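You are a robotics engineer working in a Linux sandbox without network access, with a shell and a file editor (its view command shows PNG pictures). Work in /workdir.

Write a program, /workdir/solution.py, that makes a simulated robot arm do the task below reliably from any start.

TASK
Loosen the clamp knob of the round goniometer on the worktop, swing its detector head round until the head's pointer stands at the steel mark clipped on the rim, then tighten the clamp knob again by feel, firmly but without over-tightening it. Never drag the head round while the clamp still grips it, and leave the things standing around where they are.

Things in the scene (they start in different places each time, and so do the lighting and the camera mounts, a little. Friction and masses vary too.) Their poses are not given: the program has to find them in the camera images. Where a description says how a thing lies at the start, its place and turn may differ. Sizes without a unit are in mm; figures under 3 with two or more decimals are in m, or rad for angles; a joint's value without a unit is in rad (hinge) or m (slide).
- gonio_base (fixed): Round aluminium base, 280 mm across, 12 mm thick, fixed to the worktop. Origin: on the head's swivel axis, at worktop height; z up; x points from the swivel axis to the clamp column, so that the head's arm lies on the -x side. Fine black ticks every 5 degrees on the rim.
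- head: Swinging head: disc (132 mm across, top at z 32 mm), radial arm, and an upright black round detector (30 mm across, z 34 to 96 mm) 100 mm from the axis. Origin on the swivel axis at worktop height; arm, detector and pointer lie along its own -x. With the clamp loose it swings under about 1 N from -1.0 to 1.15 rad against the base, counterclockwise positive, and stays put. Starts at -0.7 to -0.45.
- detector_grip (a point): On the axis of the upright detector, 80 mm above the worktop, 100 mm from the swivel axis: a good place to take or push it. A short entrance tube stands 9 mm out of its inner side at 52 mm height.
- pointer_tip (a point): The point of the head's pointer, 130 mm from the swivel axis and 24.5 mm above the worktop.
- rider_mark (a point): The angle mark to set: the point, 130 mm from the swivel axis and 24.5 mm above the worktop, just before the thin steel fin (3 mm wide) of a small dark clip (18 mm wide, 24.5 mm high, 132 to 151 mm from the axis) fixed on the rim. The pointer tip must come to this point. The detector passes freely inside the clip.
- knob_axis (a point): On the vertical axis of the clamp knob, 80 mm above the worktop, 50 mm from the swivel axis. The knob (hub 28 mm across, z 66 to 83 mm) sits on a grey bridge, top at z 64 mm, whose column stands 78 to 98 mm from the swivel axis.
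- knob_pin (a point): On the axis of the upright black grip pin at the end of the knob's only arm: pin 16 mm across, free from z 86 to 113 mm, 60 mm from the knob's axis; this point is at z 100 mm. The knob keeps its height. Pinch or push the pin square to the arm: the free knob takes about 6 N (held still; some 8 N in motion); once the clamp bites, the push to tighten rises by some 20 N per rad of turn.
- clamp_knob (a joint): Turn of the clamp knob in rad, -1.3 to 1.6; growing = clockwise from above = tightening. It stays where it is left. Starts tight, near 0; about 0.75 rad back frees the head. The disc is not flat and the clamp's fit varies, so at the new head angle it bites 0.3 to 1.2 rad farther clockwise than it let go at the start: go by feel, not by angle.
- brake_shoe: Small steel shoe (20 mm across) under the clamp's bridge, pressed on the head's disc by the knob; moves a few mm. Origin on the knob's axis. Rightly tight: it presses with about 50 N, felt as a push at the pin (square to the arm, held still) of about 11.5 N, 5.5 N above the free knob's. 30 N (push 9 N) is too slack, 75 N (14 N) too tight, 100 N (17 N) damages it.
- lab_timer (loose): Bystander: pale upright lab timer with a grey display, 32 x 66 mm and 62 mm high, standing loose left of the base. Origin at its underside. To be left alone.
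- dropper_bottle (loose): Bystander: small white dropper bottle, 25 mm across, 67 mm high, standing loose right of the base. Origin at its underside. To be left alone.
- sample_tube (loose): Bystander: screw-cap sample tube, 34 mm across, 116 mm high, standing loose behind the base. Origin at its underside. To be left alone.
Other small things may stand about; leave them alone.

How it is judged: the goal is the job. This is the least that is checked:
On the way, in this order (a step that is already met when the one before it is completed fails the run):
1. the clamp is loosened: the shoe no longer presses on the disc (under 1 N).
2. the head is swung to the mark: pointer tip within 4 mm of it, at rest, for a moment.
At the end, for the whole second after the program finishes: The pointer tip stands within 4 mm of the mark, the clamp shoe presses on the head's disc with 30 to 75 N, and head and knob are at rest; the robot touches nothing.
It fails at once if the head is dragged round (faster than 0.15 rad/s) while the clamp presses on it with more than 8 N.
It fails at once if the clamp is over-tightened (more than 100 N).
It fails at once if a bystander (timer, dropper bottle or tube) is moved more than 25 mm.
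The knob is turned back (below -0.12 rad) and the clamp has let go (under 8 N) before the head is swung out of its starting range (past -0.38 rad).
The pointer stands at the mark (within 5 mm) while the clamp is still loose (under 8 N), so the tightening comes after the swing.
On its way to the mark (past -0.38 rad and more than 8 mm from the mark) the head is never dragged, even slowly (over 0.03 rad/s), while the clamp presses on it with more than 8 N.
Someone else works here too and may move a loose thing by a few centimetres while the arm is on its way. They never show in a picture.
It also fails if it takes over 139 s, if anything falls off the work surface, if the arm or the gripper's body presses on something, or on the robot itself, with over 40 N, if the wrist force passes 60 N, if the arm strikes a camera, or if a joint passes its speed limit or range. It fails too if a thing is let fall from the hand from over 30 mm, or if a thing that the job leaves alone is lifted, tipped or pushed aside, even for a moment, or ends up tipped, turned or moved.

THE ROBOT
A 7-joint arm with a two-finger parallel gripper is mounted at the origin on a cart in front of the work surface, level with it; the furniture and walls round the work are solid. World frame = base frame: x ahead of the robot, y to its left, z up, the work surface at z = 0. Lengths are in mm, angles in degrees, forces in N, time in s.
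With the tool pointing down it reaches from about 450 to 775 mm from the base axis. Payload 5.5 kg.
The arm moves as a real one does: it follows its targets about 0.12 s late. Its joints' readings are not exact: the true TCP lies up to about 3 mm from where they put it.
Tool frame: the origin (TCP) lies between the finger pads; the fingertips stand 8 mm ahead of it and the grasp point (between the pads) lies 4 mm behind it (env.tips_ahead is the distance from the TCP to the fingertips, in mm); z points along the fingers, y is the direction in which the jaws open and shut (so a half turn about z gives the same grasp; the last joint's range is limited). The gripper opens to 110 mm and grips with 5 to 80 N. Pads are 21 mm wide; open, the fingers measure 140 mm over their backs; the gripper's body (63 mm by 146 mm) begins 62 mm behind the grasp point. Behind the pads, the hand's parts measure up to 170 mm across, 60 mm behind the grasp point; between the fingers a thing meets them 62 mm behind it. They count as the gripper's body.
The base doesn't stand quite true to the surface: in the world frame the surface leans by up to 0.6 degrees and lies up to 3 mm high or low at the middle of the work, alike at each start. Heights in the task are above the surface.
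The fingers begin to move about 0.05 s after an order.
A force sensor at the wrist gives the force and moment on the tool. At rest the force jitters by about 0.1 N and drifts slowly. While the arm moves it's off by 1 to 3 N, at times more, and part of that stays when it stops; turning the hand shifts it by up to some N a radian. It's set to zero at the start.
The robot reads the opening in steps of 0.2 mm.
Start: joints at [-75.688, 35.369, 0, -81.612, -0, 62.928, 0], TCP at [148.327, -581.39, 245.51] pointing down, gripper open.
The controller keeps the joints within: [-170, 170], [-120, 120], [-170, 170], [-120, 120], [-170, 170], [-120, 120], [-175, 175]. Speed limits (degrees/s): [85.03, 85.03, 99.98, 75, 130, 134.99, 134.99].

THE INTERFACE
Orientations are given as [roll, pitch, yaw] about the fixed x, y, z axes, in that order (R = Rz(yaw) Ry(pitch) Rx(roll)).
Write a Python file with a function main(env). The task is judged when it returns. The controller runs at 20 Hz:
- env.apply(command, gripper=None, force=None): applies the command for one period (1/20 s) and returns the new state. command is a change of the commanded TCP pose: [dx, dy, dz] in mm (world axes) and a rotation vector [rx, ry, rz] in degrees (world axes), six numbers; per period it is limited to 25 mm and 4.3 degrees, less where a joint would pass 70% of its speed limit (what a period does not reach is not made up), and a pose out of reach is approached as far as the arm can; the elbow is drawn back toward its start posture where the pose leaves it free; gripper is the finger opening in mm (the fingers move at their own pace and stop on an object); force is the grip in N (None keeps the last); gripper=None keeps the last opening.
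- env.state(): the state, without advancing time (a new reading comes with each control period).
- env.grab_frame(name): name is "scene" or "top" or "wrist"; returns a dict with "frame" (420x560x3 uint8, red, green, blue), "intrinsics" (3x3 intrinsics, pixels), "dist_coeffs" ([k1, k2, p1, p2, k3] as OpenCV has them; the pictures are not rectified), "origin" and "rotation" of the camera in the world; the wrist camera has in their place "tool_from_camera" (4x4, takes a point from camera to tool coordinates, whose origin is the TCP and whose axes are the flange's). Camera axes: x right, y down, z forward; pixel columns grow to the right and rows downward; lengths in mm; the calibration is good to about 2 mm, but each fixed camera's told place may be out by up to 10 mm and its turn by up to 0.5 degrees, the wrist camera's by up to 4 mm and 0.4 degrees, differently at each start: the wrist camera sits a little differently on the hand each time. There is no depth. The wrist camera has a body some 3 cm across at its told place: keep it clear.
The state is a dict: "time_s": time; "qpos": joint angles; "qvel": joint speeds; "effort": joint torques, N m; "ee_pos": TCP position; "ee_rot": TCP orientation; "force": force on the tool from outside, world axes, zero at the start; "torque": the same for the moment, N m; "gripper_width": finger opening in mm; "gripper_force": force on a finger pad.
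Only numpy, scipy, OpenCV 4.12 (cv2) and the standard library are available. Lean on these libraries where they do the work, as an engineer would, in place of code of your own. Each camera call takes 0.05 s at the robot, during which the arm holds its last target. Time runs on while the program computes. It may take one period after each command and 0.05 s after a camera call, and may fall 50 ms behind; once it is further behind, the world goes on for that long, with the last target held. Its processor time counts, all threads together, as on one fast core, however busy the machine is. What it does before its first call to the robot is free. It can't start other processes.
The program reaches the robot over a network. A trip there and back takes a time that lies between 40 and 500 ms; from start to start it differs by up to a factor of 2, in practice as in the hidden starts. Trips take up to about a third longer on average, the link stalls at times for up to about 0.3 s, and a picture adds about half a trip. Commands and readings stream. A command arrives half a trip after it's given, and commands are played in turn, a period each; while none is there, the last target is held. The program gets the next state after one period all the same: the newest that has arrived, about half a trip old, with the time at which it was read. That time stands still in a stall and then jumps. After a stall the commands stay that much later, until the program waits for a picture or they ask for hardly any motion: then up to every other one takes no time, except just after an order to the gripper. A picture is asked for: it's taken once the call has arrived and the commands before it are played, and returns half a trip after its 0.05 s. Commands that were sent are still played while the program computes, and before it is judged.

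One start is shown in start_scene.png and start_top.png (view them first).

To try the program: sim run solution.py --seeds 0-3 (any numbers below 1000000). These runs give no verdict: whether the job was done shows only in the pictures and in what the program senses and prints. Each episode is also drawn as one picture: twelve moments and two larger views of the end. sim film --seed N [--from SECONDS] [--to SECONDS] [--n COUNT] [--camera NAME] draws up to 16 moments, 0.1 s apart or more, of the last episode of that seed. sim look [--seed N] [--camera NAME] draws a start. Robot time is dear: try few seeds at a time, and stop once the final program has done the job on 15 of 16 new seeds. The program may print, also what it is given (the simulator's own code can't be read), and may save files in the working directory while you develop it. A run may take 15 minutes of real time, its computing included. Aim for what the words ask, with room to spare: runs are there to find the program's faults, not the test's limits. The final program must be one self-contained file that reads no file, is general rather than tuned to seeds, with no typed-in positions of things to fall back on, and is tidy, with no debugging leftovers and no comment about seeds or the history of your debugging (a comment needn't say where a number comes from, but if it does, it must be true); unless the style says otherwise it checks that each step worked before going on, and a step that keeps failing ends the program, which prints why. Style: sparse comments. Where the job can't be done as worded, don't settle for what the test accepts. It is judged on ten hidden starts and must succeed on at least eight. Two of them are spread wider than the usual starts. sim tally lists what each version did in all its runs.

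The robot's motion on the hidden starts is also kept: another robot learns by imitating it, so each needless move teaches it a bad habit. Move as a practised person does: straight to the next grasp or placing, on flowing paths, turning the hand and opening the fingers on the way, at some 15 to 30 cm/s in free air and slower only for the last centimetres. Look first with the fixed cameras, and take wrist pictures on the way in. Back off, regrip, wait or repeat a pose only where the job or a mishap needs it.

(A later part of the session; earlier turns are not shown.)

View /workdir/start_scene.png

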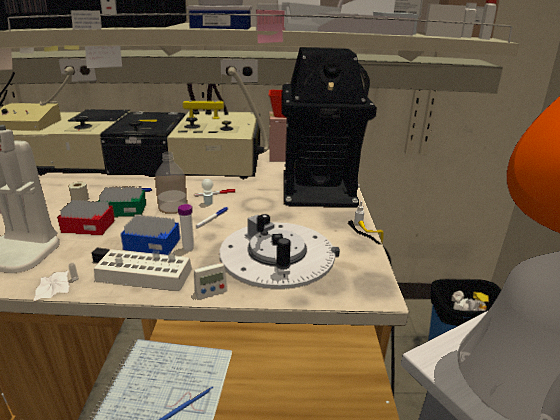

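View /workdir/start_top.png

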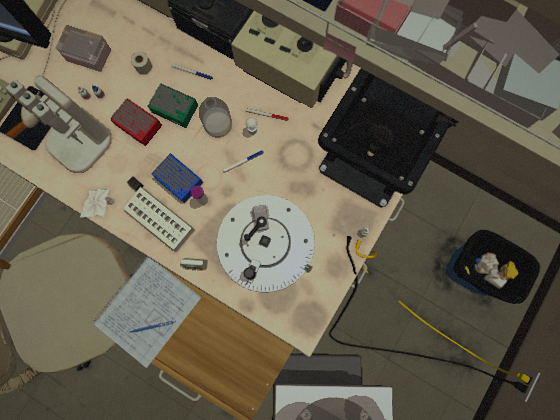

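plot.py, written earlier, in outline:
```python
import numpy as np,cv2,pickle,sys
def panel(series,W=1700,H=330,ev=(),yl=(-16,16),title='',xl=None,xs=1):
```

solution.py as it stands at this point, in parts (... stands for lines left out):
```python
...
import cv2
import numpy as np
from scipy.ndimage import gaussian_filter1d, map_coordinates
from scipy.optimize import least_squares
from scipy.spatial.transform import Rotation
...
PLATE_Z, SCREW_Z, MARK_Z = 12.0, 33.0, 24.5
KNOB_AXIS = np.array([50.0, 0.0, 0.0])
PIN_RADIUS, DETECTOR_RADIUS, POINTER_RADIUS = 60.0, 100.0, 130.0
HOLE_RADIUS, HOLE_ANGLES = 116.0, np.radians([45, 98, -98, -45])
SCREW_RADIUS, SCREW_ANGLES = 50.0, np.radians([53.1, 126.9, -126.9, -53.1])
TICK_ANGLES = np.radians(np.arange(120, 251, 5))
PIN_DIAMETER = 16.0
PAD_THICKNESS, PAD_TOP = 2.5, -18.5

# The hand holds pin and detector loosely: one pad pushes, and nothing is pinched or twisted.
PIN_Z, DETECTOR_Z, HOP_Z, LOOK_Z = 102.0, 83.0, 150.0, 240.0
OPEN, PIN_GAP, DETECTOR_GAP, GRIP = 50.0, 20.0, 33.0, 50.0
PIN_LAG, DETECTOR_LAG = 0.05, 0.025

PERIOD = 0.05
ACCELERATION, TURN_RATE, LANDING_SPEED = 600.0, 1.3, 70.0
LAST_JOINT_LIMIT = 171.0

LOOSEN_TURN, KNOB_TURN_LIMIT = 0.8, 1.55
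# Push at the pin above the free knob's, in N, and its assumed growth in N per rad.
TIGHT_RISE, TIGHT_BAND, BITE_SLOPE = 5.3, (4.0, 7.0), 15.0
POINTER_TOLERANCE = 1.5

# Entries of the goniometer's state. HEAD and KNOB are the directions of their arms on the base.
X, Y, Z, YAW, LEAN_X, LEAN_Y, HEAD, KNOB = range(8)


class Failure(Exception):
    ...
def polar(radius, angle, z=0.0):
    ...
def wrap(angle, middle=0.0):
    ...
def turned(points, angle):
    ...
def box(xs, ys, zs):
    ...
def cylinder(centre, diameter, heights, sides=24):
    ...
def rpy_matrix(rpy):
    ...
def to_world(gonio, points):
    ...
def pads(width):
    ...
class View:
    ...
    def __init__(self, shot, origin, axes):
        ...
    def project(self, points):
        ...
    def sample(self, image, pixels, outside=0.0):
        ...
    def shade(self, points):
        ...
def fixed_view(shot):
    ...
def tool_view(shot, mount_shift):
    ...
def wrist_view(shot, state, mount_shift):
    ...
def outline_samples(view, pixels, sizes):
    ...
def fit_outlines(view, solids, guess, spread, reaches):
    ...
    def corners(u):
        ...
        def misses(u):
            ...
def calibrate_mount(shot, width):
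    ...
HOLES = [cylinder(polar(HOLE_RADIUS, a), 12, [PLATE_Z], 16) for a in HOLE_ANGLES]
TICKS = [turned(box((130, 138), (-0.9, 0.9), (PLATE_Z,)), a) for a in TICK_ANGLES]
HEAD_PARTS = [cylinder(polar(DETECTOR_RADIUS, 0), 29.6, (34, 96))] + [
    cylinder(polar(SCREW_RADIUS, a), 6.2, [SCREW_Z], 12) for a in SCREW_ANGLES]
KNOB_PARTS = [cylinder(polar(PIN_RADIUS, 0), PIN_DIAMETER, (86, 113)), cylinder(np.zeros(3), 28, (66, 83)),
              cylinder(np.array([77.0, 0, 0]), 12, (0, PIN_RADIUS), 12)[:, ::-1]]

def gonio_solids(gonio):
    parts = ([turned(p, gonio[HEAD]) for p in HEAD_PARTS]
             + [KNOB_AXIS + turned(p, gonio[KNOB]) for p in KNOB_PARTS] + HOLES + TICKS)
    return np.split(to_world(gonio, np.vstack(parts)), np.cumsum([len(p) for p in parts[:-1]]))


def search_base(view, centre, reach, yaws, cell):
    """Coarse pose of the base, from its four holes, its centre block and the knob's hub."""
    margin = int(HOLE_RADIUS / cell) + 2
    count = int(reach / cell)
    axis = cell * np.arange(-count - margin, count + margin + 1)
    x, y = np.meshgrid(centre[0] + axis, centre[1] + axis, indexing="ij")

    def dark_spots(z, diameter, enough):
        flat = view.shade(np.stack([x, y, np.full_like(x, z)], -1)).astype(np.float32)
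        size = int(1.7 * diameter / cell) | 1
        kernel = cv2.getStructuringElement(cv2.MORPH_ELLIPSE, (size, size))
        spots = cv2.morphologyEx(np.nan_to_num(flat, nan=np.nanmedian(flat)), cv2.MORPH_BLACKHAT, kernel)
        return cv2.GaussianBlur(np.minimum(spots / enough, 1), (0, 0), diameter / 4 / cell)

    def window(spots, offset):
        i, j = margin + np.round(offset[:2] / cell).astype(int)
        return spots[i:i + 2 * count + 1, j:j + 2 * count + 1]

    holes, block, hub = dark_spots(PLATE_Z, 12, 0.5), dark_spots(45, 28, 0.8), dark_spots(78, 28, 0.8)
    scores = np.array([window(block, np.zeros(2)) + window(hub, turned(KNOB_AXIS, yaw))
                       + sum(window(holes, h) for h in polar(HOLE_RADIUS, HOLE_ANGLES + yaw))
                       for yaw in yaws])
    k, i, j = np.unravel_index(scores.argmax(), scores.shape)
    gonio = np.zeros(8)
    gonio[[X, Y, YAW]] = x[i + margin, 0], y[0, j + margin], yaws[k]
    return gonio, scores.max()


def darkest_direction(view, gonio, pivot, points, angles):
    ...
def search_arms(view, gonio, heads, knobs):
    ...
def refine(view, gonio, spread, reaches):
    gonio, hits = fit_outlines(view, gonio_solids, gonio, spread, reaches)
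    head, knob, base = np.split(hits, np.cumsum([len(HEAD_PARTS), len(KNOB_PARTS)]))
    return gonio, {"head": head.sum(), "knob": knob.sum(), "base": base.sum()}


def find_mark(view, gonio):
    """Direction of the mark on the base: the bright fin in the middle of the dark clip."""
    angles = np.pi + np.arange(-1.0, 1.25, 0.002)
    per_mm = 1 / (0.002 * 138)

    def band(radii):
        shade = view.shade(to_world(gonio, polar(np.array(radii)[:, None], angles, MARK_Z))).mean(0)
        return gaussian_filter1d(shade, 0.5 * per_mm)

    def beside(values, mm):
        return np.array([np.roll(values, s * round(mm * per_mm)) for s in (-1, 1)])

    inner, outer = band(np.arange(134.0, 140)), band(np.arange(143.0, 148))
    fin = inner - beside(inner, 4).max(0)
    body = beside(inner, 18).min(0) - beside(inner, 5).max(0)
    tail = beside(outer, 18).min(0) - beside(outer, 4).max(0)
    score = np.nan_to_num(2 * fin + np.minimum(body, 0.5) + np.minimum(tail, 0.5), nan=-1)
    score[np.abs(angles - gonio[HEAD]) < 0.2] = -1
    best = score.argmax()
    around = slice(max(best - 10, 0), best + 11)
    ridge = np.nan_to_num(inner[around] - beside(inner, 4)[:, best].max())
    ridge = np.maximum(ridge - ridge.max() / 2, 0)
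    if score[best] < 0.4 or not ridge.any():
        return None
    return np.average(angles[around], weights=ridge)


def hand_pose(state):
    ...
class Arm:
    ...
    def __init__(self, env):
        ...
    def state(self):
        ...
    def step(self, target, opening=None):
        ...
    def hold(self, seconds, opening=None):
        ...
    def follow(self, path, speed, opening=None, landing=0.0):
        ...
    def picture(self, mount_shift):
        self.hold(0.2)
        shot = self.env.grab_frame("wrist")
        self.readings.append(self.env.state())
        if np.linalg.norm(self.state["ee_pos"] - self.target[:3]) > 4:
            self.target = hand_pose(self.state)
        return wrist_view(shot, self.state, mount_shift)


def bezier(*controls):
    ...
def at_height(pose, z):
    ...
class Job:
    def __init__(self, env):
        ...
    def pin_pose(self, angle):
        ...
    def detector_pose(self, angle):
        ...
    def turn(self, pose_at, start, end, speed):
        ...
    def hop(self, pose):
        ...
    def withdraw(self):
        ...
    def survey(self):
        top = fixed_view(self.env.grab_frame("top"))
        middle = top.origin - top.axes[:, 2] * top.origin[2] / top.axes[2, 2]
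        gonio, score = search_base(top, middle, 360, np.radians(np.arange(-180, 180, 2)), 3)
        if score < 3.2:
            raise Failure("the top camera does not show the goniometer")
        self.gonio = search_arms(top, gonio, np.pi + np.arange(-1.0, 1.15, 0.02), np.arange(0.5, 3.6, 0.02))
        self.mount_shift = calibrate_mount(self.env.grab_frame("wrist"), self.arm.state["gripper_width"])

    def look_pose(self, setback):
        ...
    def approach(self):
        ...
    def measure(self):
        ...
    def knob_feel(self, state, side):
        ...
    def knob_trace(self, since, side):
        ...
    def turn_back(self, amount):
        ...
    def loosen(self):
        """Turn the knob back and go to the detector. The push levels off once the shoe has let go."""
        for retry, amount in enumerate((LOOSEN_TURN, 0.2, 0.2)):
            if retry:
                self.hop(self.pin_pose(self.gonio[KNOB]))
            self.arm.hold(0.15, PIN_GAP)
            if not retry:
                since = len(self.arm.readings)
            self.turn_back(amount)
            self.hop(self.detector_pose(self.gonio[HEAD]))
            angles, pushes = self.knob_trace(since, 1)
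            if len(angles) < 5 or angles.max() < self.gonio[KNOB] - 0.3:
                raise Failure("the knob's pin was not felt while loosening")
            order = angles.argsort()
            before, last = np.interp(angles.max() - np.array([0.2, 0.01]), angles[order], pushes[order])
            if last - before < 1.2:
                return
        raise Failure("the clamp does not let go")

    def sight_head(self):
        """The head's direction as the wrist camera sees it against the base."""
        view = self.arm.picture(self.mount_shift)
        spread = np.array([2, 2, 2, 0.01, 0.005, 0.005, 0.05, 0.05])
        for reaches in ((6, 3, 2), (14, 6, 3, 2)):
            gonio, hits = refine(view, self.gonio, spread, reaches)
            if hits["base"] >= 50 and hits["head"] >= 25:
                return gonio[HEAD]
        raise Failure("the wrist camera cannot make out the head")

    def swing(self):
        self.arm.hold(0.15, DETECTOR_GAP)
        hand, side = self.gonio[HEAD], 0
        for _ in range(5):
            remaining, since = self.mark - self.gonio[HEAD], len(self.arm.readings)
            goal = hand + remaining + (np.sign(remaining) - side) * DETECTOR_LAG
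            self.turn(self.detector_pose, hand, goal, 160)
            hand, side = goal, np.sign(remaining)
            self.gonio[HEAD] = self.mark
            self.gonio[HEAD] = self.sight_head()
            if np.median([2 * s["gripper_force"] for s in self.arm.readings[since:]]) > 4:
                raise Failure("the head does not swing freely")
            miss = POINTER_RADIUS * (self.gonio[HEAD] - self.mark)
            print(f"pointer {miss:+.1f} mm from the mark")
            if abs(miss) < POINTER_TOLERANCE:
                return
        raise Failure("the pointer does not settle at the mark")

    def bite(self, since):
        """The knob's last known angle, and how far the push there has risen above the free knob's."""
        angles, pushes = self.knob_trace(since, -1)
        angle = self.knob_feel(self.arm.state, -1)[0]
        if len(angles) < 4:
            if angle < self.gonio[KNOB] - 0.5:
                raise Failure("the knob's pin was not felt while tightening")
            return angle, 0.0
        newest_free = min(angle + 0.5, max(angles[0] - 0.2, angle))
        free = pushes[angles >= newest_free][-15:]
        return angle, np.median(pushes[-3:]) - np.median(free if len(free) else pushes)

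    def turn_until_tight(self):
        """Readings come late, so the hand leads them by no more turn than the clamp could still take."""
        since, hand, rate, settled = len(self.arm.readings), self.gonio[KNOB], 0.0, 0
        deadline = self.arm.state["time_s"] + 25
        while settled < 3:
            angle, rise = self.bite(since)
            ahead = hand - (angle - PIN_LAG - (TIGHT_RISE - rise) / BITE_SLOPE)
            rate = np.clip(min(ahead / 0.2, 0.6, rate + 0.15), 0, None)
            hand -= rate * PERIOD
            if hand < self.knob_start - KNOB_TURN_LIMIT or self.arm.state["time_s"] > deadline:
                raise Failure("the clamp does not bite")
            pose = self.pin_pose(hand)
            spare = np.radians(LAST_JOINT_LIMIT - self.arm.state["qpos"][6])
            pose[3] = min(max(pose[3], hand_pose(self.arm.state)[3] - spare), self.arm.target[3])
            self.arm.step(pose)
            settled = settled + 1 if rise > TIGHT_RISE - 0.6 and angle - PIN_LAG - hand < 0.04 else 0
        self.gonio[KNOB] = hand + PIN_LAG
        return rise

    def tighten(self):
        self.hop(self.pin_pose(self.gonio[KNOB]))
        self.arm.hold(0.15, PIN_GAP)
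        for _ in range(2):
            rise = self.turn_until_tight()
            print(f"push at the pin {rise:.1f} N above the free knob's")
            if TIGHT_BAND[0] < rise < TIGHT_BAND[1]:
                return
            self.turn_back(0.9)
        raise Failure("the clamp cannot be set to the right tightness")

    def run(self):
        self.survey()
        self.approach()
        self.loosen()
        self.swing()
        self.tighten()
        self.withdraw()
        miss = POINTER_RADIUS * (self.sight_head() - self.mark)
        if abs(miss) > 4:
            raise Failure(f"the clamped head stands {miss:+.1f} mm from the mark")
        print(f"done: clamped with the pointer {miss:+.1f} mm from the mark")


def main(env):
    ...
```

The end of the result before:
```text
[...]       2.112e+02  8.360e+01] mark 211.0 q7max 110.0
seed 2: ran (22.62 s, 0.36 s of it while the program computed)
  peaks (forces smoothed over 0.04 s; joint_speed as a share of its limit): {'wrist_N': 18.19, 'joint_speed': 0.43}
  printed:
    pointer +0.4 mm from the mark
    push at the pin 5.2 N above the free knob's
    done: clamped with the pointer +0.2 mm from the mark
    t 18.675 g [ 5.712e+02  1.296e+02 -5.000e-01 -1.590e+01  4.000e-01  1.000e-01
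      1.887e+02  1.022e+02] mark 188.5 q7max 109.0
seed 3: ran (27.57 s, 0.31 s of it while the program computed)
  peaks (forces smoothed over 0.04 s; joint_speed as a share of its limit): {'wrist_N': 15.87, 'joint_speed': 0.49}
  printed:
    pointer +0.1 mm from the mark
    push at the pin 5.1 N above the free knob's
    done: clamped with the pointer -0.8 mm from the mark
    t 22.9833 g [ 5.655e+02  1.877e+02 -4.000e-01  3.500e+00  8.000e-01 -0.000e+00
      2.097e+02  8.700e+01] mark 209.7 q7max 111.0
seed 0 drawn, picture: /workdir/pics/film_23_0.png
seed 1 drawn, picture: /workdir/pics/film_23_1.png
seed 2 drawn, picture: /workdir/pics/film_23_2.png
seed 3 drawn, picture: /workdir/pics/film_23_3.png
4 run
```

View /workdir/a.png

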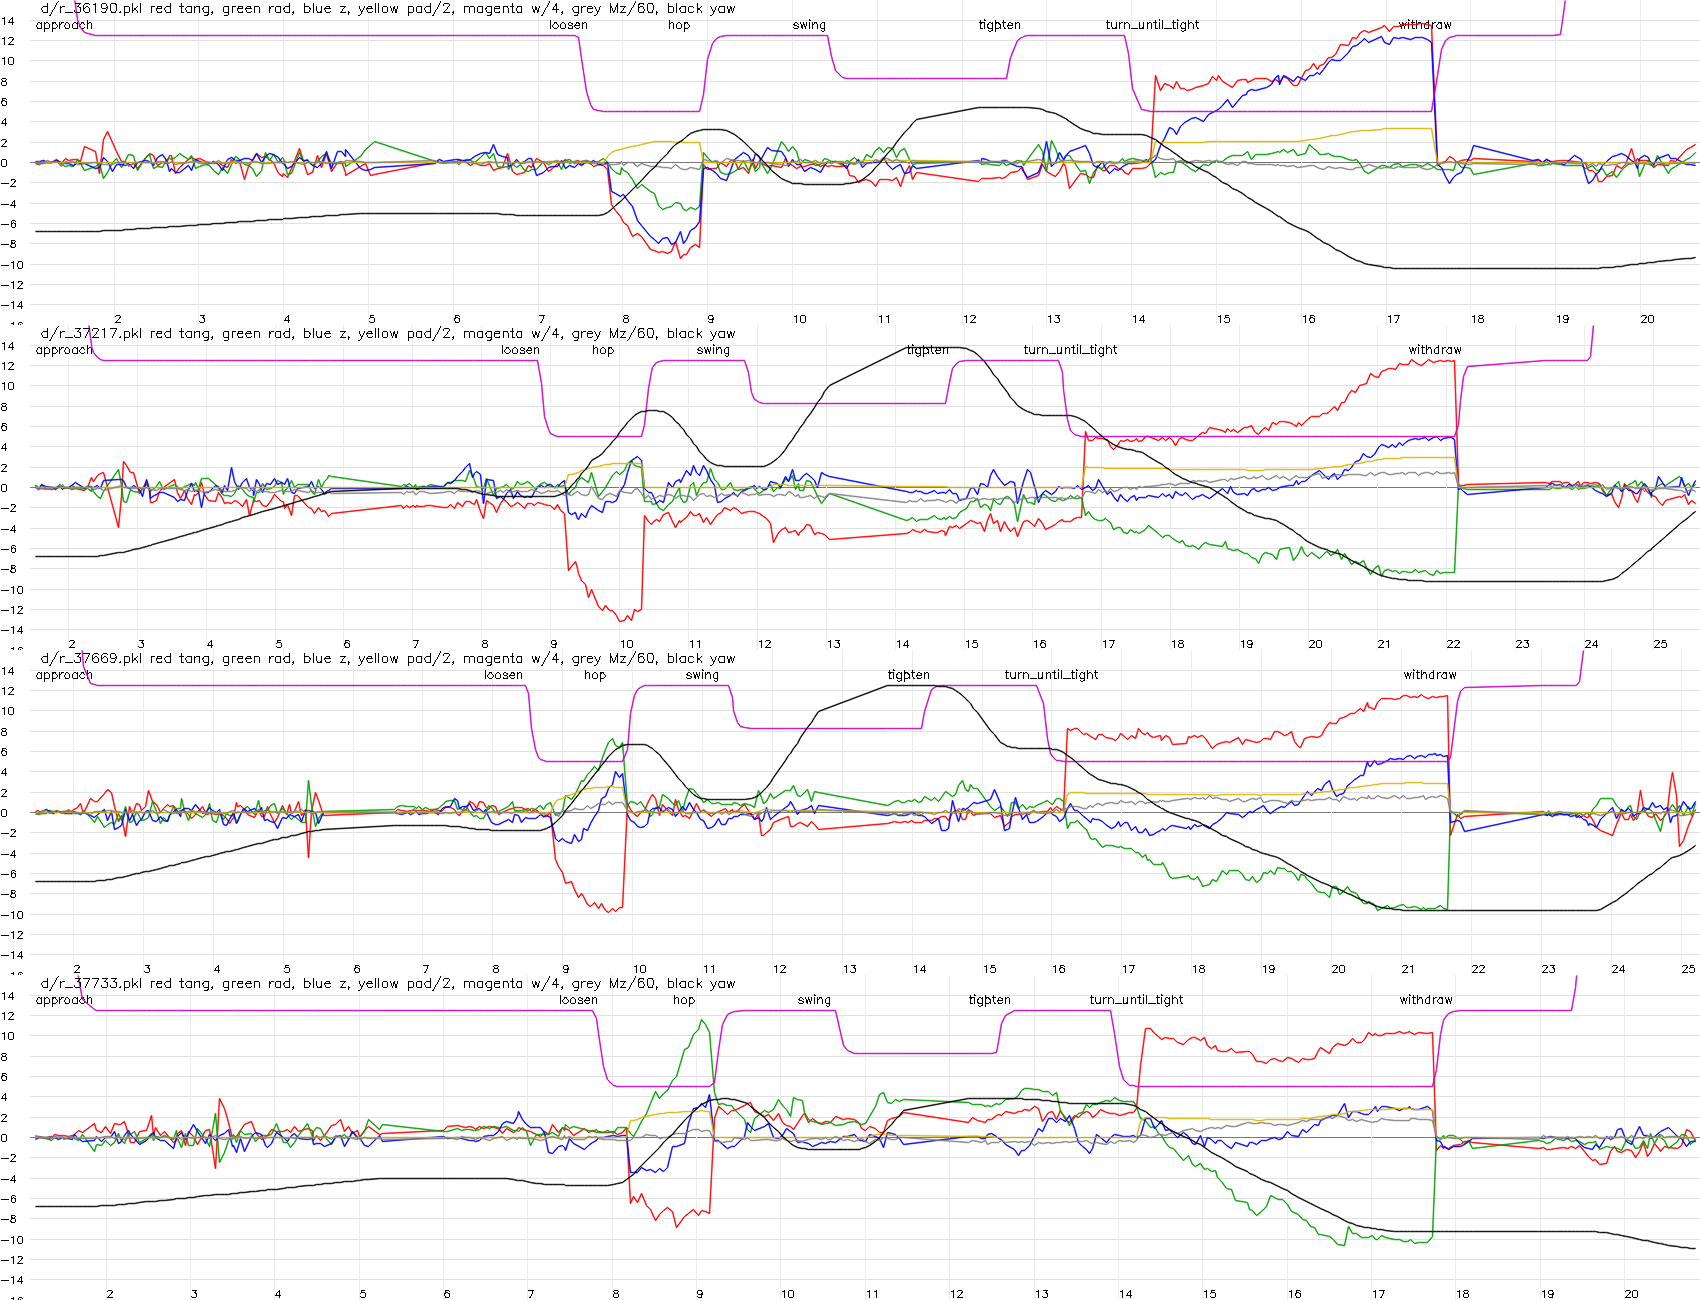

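```bash
cd /workdir; cat > p3.py <<'E'
from plot import *
from solution import *
ims=[];cr=[]
for p in sys.argv[1:]:
    o,a,yaw,ft,fr=load(p); J=Job.__new__(Job); J.gonio=o['g']; J.knob_start=o['g'][7]; ev=o['ev']; S=[s for _,s in o['log']]
    ix=lambda k:[i for n,i in ev if n==k][0]
    ser=[]
    for sl,sd,c in((slice(ix('loosen'),ix('swing')),1,(255,0,0)),(slice(ix('turn_until_tight'),ix('withdraw')+20),-1,(0,0,255))):
        T=np.array([J.knob_feel(s,sd)+(2*s['gripper_force'],) for s in S[sl] if s['gripper_force']>1 and s['gripper_width']<20.5])
        ser+=[(J.knob_start-T[:,0],T[:,1],c),(J.knob_start-T[:,0],T[:,2],(170,170,170))]
    cmd=np.array([t[3] for t,_ in o['log'][ix('turn_until_tight'):ix('withdraw')]]); ser.append((J.knob_start+J.gonio[3]-cmd[1:],2-np.diff(cmd)*20*5,(0,160,0)))
    ims.append(panel(ser,W=850,H=300,yl=(2,16),xs=.2,xl=(-.9,1.5),title=p))
    _,f,s=o['w'][-1]; v=wrist_view(f,s,o['m'])
    R,T=np.meshgrid(np.arange(105,160,.125),np.arange(-25,25,.125),indexing='ij')
    uv=v.project(to_world(o['gend'],turned(np.stack([R,T,0*R+24.5],-1),o['mark']))).astype('f4')
    cr.append(cv2.convertScaleAbs(cv2.remap(f['frame'][...,::-1].copy(),uv[...,0],uv[...,1],cv2.INTER_CUBIC),alpha=1.6)); cv2.line(cr[-1],(10,430),(42,430),(0,0,255),3)
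def grid(L,n):
    L=L+[L[0]*0]*(-len(L)%n); return np.vstack([np.hstack(L[i:i+n]) for i in range(0,len(L),n)])
cv2.imwrite('a.png',grid(ims,2)); cv2.imwrite('b.png',grid(cr,4))
E
python3 p3.py d/r_*
```

View /workdir/a.png

View /workdir/b.png

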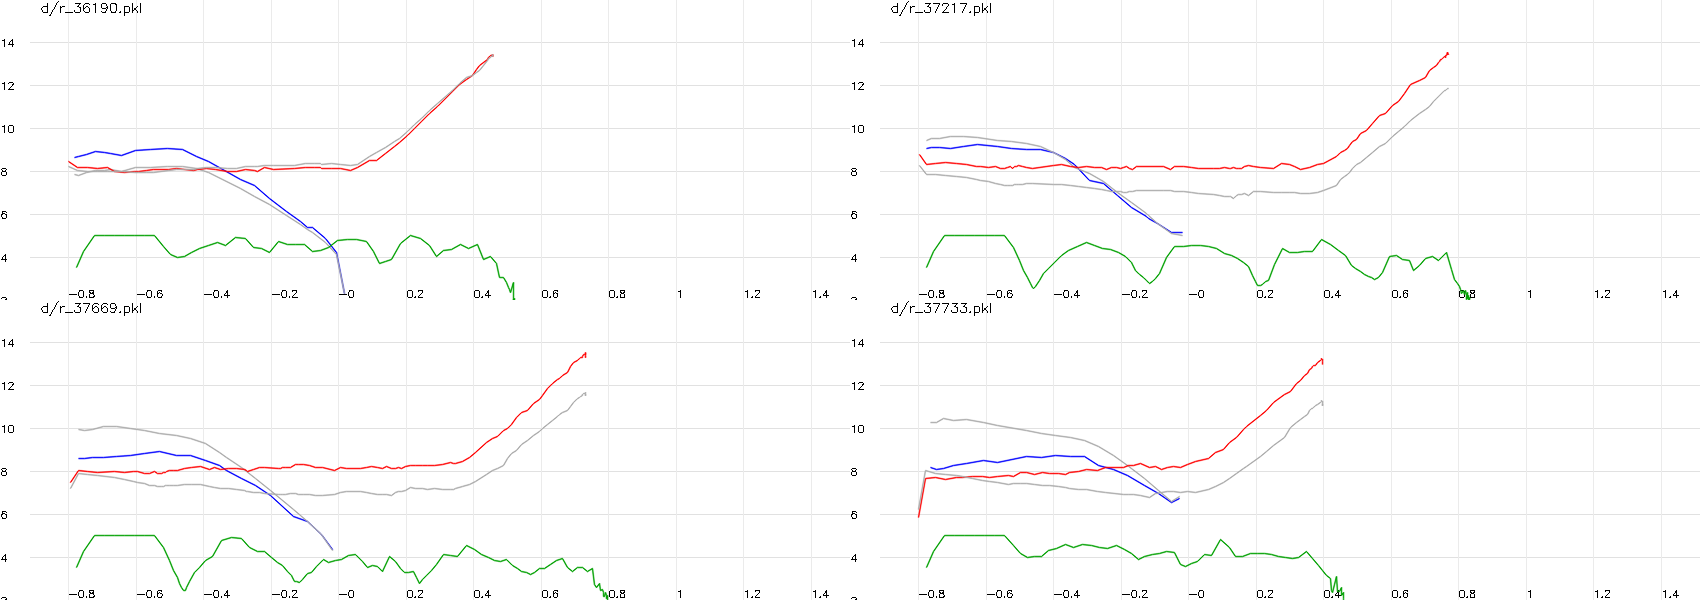

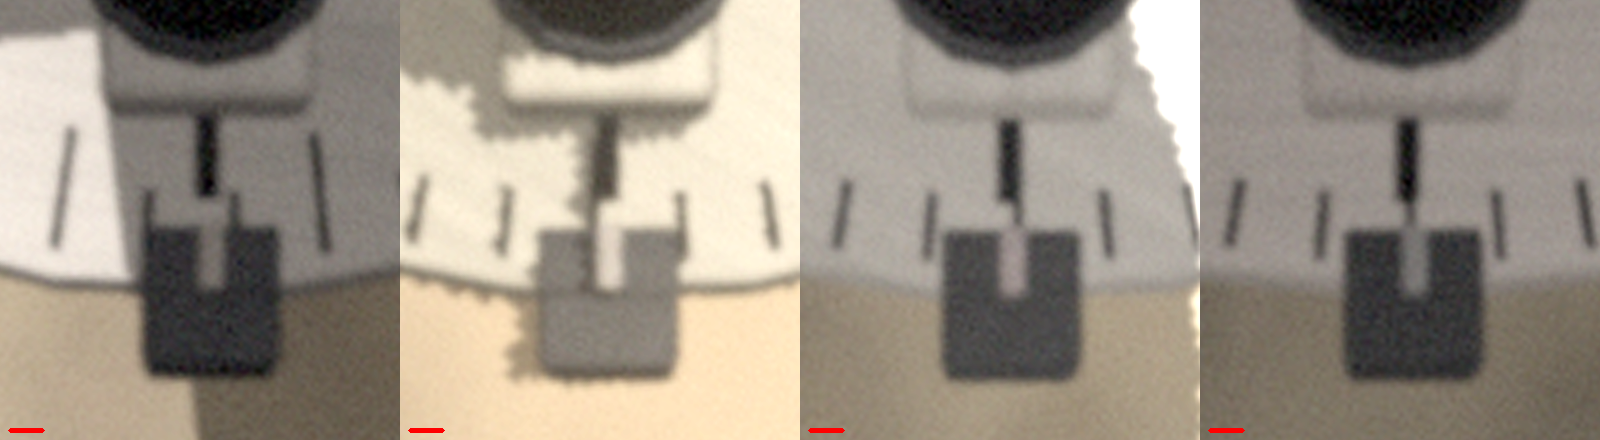

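```bash
cd /workdir; python3 - <<'E'
s=open('solution.py').read()
s=s.replace("rate = np.clip(min(ahead / 0.2, 0.6, rate + 0.15), 0, None)","rate = max(min(ahead / 0.27, 0.45, rate + 0.1), 0)")
s=s.replace('''        self.readings.append(self.env.state())
        if np''','''        self.readings.append(self.env.state())
        for _ in range(12):
            if np.abs(self.state["qvel"]).max() < 0.6:
                break
            self.hold(PERIOD)
        if np''')
s=s.replace('''        for retry, amount in enumerate((LOOSEN_TURN, 0.2, 0.2)):
            if retry:
                self.hop(self.pin_pose(self.gonio[KNOB]))
            self.arm.hold(0.15, PIN_GAP)
            if not retry:
                since = len(self.arm.readings)
''','''        since = len(self.arm.readings)
        for retry, amount in enumerate((LOOSEN_TURN, 0.2, 0.2)):
            if retry:
                self.hop(self.pin_pose(self.gonio[KNOB]))
            self.arm.hold(0.15, PIN_GAP)
''')
s=s.replace('''    def sight_head(self):
        """The head's direction as the wrist camera sees it against the base."""
        view = self.arm.picture(self.mount_shift)
''','''    def pointer_miss(self):
        """Measure the head against the base; returns the pointer's distance from the mark."""
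        view = self.arm.picture(self.mount_shift)
        self.gonio[HEAD] = self.mark
''').replace('''                return gonio[HEAD]
''','''                self.gonio[HEAD] = gonio[HEAD]
                return POINTER_RADIUS * (gonio[HEAD] - self.mark)
''').replace('''            self.gonio[HEAD] = self.mark
            self.gonio[HEAD] = self.sight_head()
''','''            miss = self.pointer_miss()
''').replace('''            miss = POINTER_RADIUS * (self.gonio[HEAD] - self.mark)
''','').replace("POINTER_RADIUS * (self.sight_head() - self.mark)","self.pointer_miss()")
open('solution.py','w').write(s)
import pickle,glob,numpy as np
for p in glob.glob('d/r_*'):
    print([np.abs(s['qvel']).max().round(2) for n,f,s in pickle.load(open(p,'rb'))['w']])
E
(cat solution.py wrap.py; echo "TAG='f';CHECK=0;LAST_JOINT_LIMIT=97;LOOSEN_TURN=.45;DETECTOR_LAG=.042;TIGHT_BAND=(5.6,7)") > x.py; sim run x.py --seeds 1-1
(cat solution.py wrap.py; echo "TAG='s';CHECK=0") > x.py; sim run x.py --seeds 8-11;  python3 plot.py d/f_* d/s_*; cp a.png c.png; python3 p3.py d/s_*
```

View /workdir/c.png

View /workdir/a.png

```text
[np.float64(0.05), np.float64(0.06), np.float64(0.23), np.float64(0.16), np.float64(0.03), np.float64(0.11)]
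[np.float64(0.04), np.float64(0.06), np.float64(0.16), np.float64(0.19), np.float64(0.14), np.float64(0.05)]
[np.float64(0.07), np.float64(0.04), np.float64(0.26), np.float64(0.28), np.float64(0.23), np.float64(0.14)]
[np.float64(0.04), np.float64(0.03), np.float64(0.1), np.float64(0.08), np.float64(0.08), np.float64(0.05)]
seed 1: ran (26.64 s, 0.42 s of it while the program computed)
  peaks (forces smoothed over 0.04 s; joint_speed as a share of its limit): {'wrist_N': 9.79, 'joint_speed': 0.43}
  printed:
    pointer +2.5 mm from the mark
    pointer -6.8 mm from the mark
    pointer +3.6 mm from the mark
    pointer -3.5 mm from the mark
    pointer +4.7 mm from the mark
    STOP the pointer does not settle at the mark
    t 24.7083 g [ 5.708e+02  2.020e+02 -0.000e+00  9.600e+00  6.000e-01 -2.000e-01
      2.130e+02  1.656e+02] mark 211.0 q7max 70.0
seed 1 drawn, picture: /workdir/pics/film_24_1.png
1 run
seed 8: ran (22.43 s, 0.2 s of it while the program computed)
  peaks (forces smoothed over 0.04 s; joint_speed as a share of its limit): {'wrist_N': 19.51, 'joint_speed': 0.43}
  printed:
    pointer +0.3 mm from the mark
    push at the pin 5.0 N above the free knob's
    done: clamped with the pointer -0.4 mm from the mark
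    t 20.7 g [5.510e+02 2.107e+02 2.000e-01 1.050e+01 3.000e-01 3.000e-01 1.946e+02
     9.570e+01] mark 194.8 q7max 99.0
seed 9: ran (20.39 s, 0.28 s of it while the program computed)
  peaks (forces smoothed over 0.04 s; joint_speed as a share of its limit): {'wrist_N': 15.86, 'joint_speed': 0.46}
  printed:
    pointer +1.4 mm from the mark
    push at the pin 5.0 N above the free knob's
    done: clamped with the pointer +1.2 mm from the mark
    t 18.8917 g [ 5.710e+02  1.538e+02  3.000e-01  1.420e+01  4.000e-01 -1.000e-01
      1.842e+02  1.032e+02] mark 183.7 q7max 82.0
seed 10: ran (21.67 s, 0.3 s of it while the program computed)
  peaks (forces smoothed over 0.04 s; joint_speed as a share of its limit): {'wrist_N': 15.63, 'joint_speed': 0.4}
  printed:
    pointer +0.5 mm from the mark
    push at the pin 5.0 N above the free knob's
    done: clamped with the pointer -0.1 mm from the mark
    t 19.95 g [ 5.486e+02  8.870e+01 -1.000e+00 -1.870e+01  7.000e-01 -2.000e-01
      1.994e+02  9.210e+01] mark 199.5 q7max 118.0
seed 11: ran (25.3 s, 0.33 s of it while the program computed)
  peaks (forces smoothed over 0.04 s; joint_speed as a share of its limit): {'wrist_N': 18.88, 'joint_speed': 0.43}
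  printed:
    pointer +0.9 mm from the mark
    push at the pin 5.0 N above the free knob's
    done: clamped with the pointer +0.4 mm from the mark
    t 23.7167 g [ 5.951e+02  1.270e+02  2.000e-01 -2.630e+01  7.000e-01  5.000e-01
      2.094e+02  8.780e+01] mark 209.2 q7max 131.0
seed 8 drawn, picture: /workdir/pics/film_28_8.png
seed 9 drawn, picture: /workdir/pics/film_28_9.png
seed 10 drawn, picture: /workdir/pics/film_28_10.png
seed 11 drawn, picture: /workdir/pics/film_28_11.png
4 run
```

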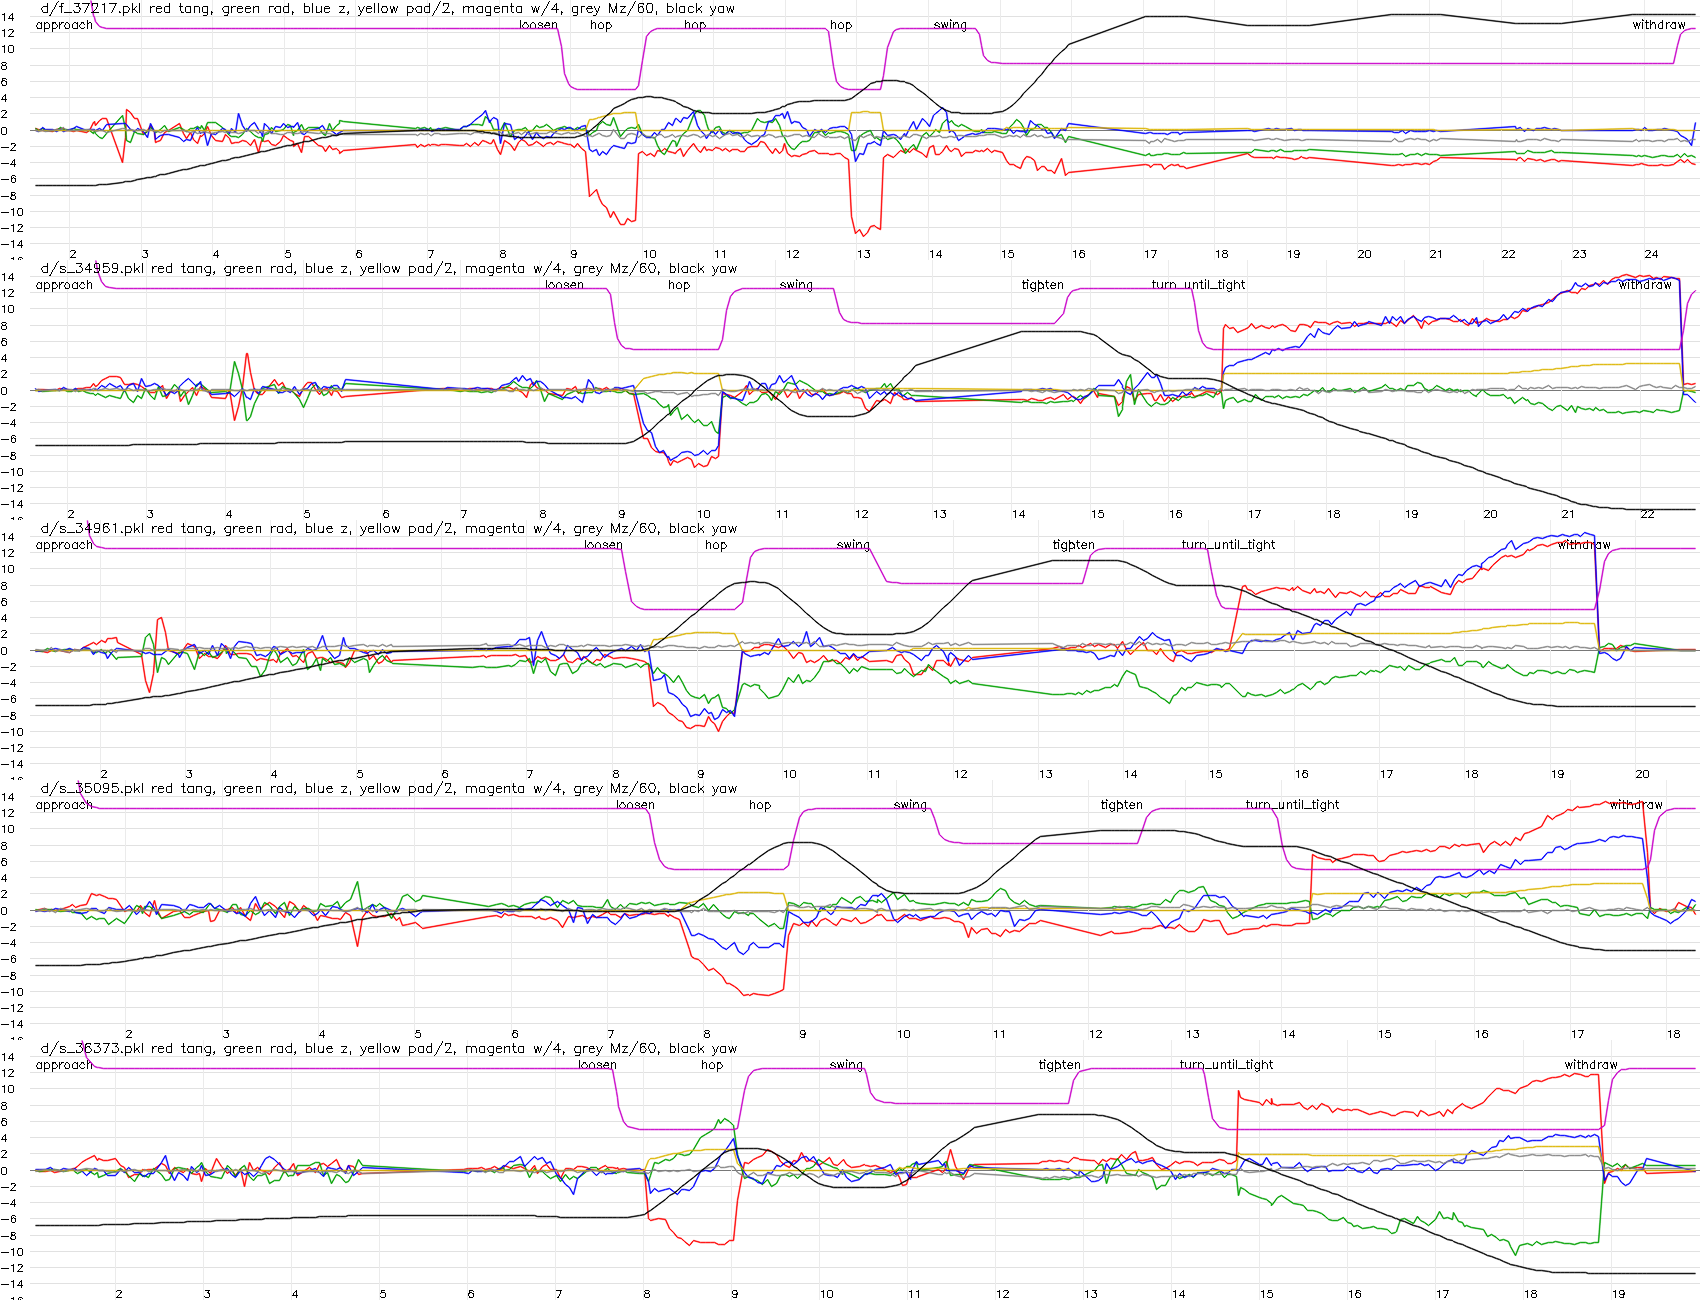

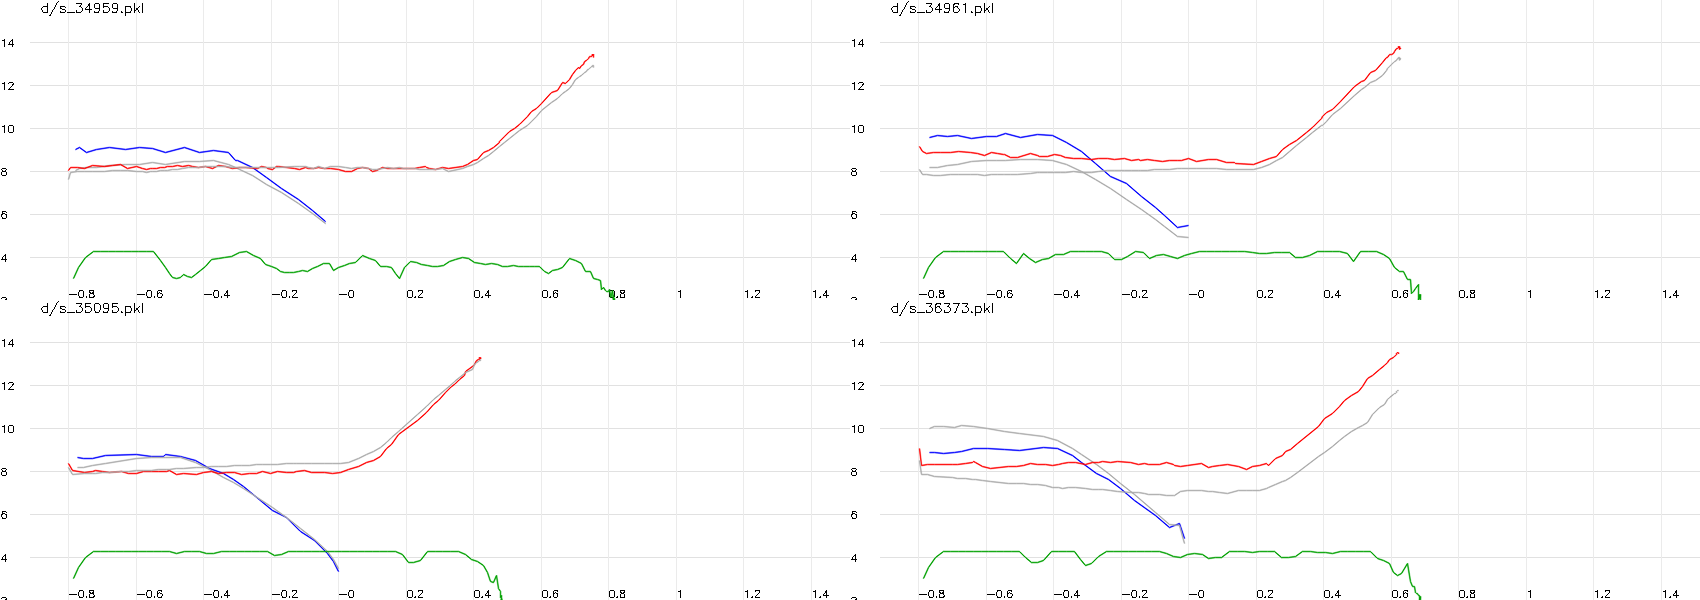

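```bash
cd /workdir; python3 - <<'E'
s=open('solution.py').read()
a=s.index("    def swing(self):"); b=s.index("    def bite(self")
s=s[:a]+'''    def swing(self):
        self.arm.hold(0.15, DETECTOR_GAP)
        hand, speed = self.gonio[HEAD], 160
        side, slack = np.sign(self.mark - hand), DETECTOR_LAG
        for _ in range(5):
            since = len(self.arm.readings)
            goal = hand + self.mark - self.gonio[HEAD] + side * slack
            self.turn(self.detector_pose, hand, goal, speed)
            miss = self.pointer_miss()
            if np.median([2 * s["gripper_force"] for s in self.arm.readings[since:]]) > 4:
                raise Failure("the head does not swing freely")
            print(f"pointer {miss:+.1f} mm from the mark")
            if abs(miss) < POINTER_TOLERANCE:
                return
            slack = DETECTOR_BACKLASH if side * miss > 0 else 0.0
            hand, side, speed = goal, -np.sign(miss), 15
        raise Failure("the pointer does not settle at the mark")

'''+s[b:]
s=s.replace("PIN_LAG, DETECTOR_LAG = 0.05, 0.025","PIN_LAG, DETECTOR_LAG, DETECTOR_BACKLASH = 0.05, 0.025, 0.04").replace("POINTER_TOLERANCE = 1.5","POINTER_TOLERANCE = 1.8")
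open('solution.py','w').write(s)
E
(cat solution.py wrap.py; echo "TAG='f';CHECK=0;LAST_JOINT_LIMIT=97;DETECTOR_LAG=.048;TIGHT_BAND=(5.6,7)") > x.py; sim run x.py --seeds 1-1;  python3 plot.py d/f_*
cat > t4.py <<'E'
import pickle,glob,solution as S
from solution import *
np.set_printoptions(suppress=True,precision=2,linewidth=170)
src=open('solution.py').read().replace("    best = score.argmax()\n","    best = score.argmax()\n    print('  mark score %.2f fin %.2f next %.2f'%(score[best],fin[best],score[np.abs(angles-angles[best])>.03].max()),end=' ')\n").replace("    gonio = np.zeros(8)\n","    s2=scores.copy(); s2[:,max(i-8,0):i+9,max(j-8,0):j+9]=0; print('  base %.2f next %.2f'%(scores.max(),s2.max()),end=' ')\n    gonio = np.zeros(8)\n").replace('    return gonio, {"head"','    print("  hits",head.sum(),knob.sum(),base.sum(),end=" ")\n    return gonio, {"head"')
N={}; exec(src,N)
for p in sorted(glob.glob('d/[rs]_*')):
    o=pickle.load(open(p,'rb')); W=iter(o['w'])
    class E:
        st=o['w'][0][2]
        def state(s): return s.st
        def apply(s,*a,**k): return s.st
        def grab_frame(s,n): _,f,s.st=next(W); return f
    j=N['Job'](E()); j.survey(); j.measure(); j.gonio[KNOB]+=.8; j.pointer_miss(); print()
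E
python3 t4.py
```

View /workdir/a.png

```text
seed 1: ran (27.7 s, 0.36 s of it while the program computed)
  peaks (forces smoothed over 0.04 s; joint_speed as a share of its limit): {'wrist_N': 16.43, 'joint_speed': 0.44}
  printed:
    pointer +3.3 mm from the mark
    pointer -1.1 mm from the mark
    push at the pin 4.8 N above the free knob's
    STOP the knob's pin was not felt while tightening
    t 25.7333 g [ 5.708e+02  2.020e+02 -0.000e+00  9.600e+00  6.000e-01 -2.000e-01
      2.105e+02  1.356e+02] mark 211.0 q7max 99.0
seed 1 drawn, picture: /workdir/pics/film_29_1.png
1 run
  base 4.92 next 3.49   base 4.25 next 2.28   hits 84 114 155   mark score 2.03 fin 0.55 next 0.08   hits 66 67 192 
  base 4.57 next 3.31   base 3.46 next 1.87   hits 87 114 147   mark score 1.55 fin 0.32 next 0.02   hits 60 59 142 
  base 4.85 next 3.44   base 3.94 next 2.34   hits 83 119 154   mark score 1.94 fin 0.47 next 0.01   hits 62 56 145 
  base 4.76 next 3.62   base 4.08 next 2.31   hits 91 111 151   mark score 2.08 fin 0.55 next 0.05   hits 56 78 209 
  base 4.68 next 3.40   base 4.22 next 2.27   hits 93 118 155   mark score 2.02 fin 0.57 next 0.39   hits 66 61 154 
  base 4.77 next 3.55   base 4.19 next 2.16   hits 77 120 153   mark score 2.33 fin 0.67 next 0.00   hits 62 72 182 
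  base 4.92 next 3.16   base 3.97 next 2.21   hits 82 121 159   mark score 1.22 fin 0.49 next 0.08   hits 51 73 201 
  base 4.19 next 3.04   base 4.02 next 2.02   hits 93 121 150   mark score 1.31 fin 0.45 next 0.04   hits 58 87 165
```

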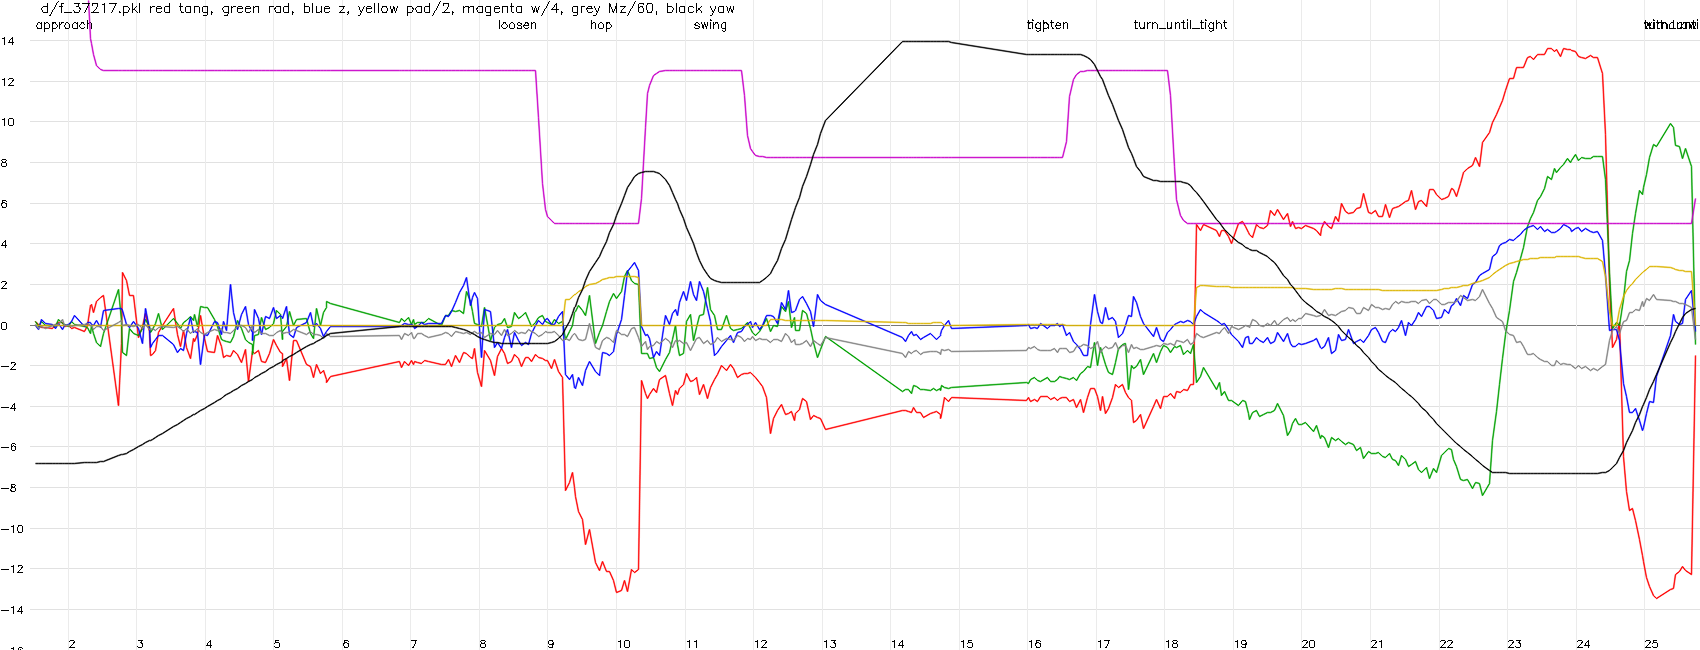

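```bash
cd /workdir; python3 - <<'E'
s=open('solution.py').read()
s=s.replace("0.025, 0.04","0.025, 0.033")
s=s.replace('''        for _ in range(2):
            rise = self.turn_until_tight()''','''        for retry in range(2):
            if retry:
                self.turn_back(0.9)
                self.arm.hold(1.0)
            rise = self.turn_until_tight()''').replace('''                return
            self.turn_back(0.9)
''','''                return
''')
s=s.replace('''HOLE_ANGLES + yaw))
                       for yaw''','''HOLE_ANGLES + yaw))
                       - sum(window(holes, p) for p in turned(bare_plate, yaw)) / 2
                       for yaw''').replace('''    scores = np.array([window''','''    bare_plate = polar(np.array([[90], [115]]), np.radians([-80, -62, 62, 80])).reshape(-1, 3)
    scores = np.array([window''').replace("from its four holes, its centre block and the knob's hub.","from its holes, the bare plate between them, its centre block and the hub.")
open('solution.py','w').write(s)
E
cat >> t4.py <<'E'
for p in sorted(glob.glob('d/p_*')):
    o=pickle.load(open(p,'rb')); top=fixed_view(o['top']); middle = top.origin - top.axes[:, 2] * top.origin[2] / top.axes[2, 2]
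    print(N['search_base'](top,middle,360,np.radians(np.arange(-180,180,2)),3)[0][:4])
E
python3 t4.py
```

```text
  base 4.89 next 3.20   base 4.18 next 2.24   hits 84 114 155   mark score 2.03 fin 0.55 next 0.08   hits 66 67 192 
  base 4.53 next 3.05   base 3.43 next 1.85   hits 87 114 147   mark score 1.55 fin 0.32 next 0.02   hits 60 59 142 
  base 4.82 next 3.03   base 3.89 next 2.26   hits 83 119 154   mark score 1.94 fin 0.47 next 0.01   hits 62 56 145 
  base 4.73 next 3.47   base 3.95 next 2.24   hits 91 111 151   mark score 2.08 fin 0.55 next 0.05   hits 56 78 209 
  base 4.64 next 3.12   base 4.17 next 2.00   hits 93 118 155   mark score 2.02 fin 0.57 next 0.39   hits 66 61 154 
  base 4.76 next 3.25   base 4.11 next 2.10   hits 77 120 153   mark score 2.33 fin 0.67 next 0.00   hits 62 72 182 
  base 4.89 next 2.92   base 3.94 next 2.17   hits 82 121 159   mark score 1.22 fin 0.49 next 0.08   hits 51 73 201 
  base 4.10 next 2.92   base 3.98 next 1.98   hits 93 121 150   mark score 1.31 fin 0.45 next 0.04   hits 58 87 165 
  base 4.73 next 3.44 [597.17 159.37   0.    -0.28]
  base 4.91 next 3.24 [579.64 130.83   0.    -0.28]
  base 4.82 next 3.05 [563.43 177.22   0.     0.07]
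  base 4.54 next 3.04 [562.31 213.47   0.     0.17]
  base 4.74 next 3.23 [544.12 165.09   0.    -0.21]
  base 4.70 next 2.89 [603.92 218.29   0.     0.14]
  base 4.20 next 2.56 [579.9  109.91   0.     0.03]
  base 4.75 next 3.25 [550.74 204.85   0.     0.17]
  base 4.76 next 3.55 [575.29 197.54   0.    -0.21]
  base 4.89 next 2.90 [580.12 156.52   0.     0.24]
  base 4.10 next 2.81 [545.04  91.29   0.    -0.31]
  base 4.64 next 3.09 [582.25 126.     0.    -0.45]
```

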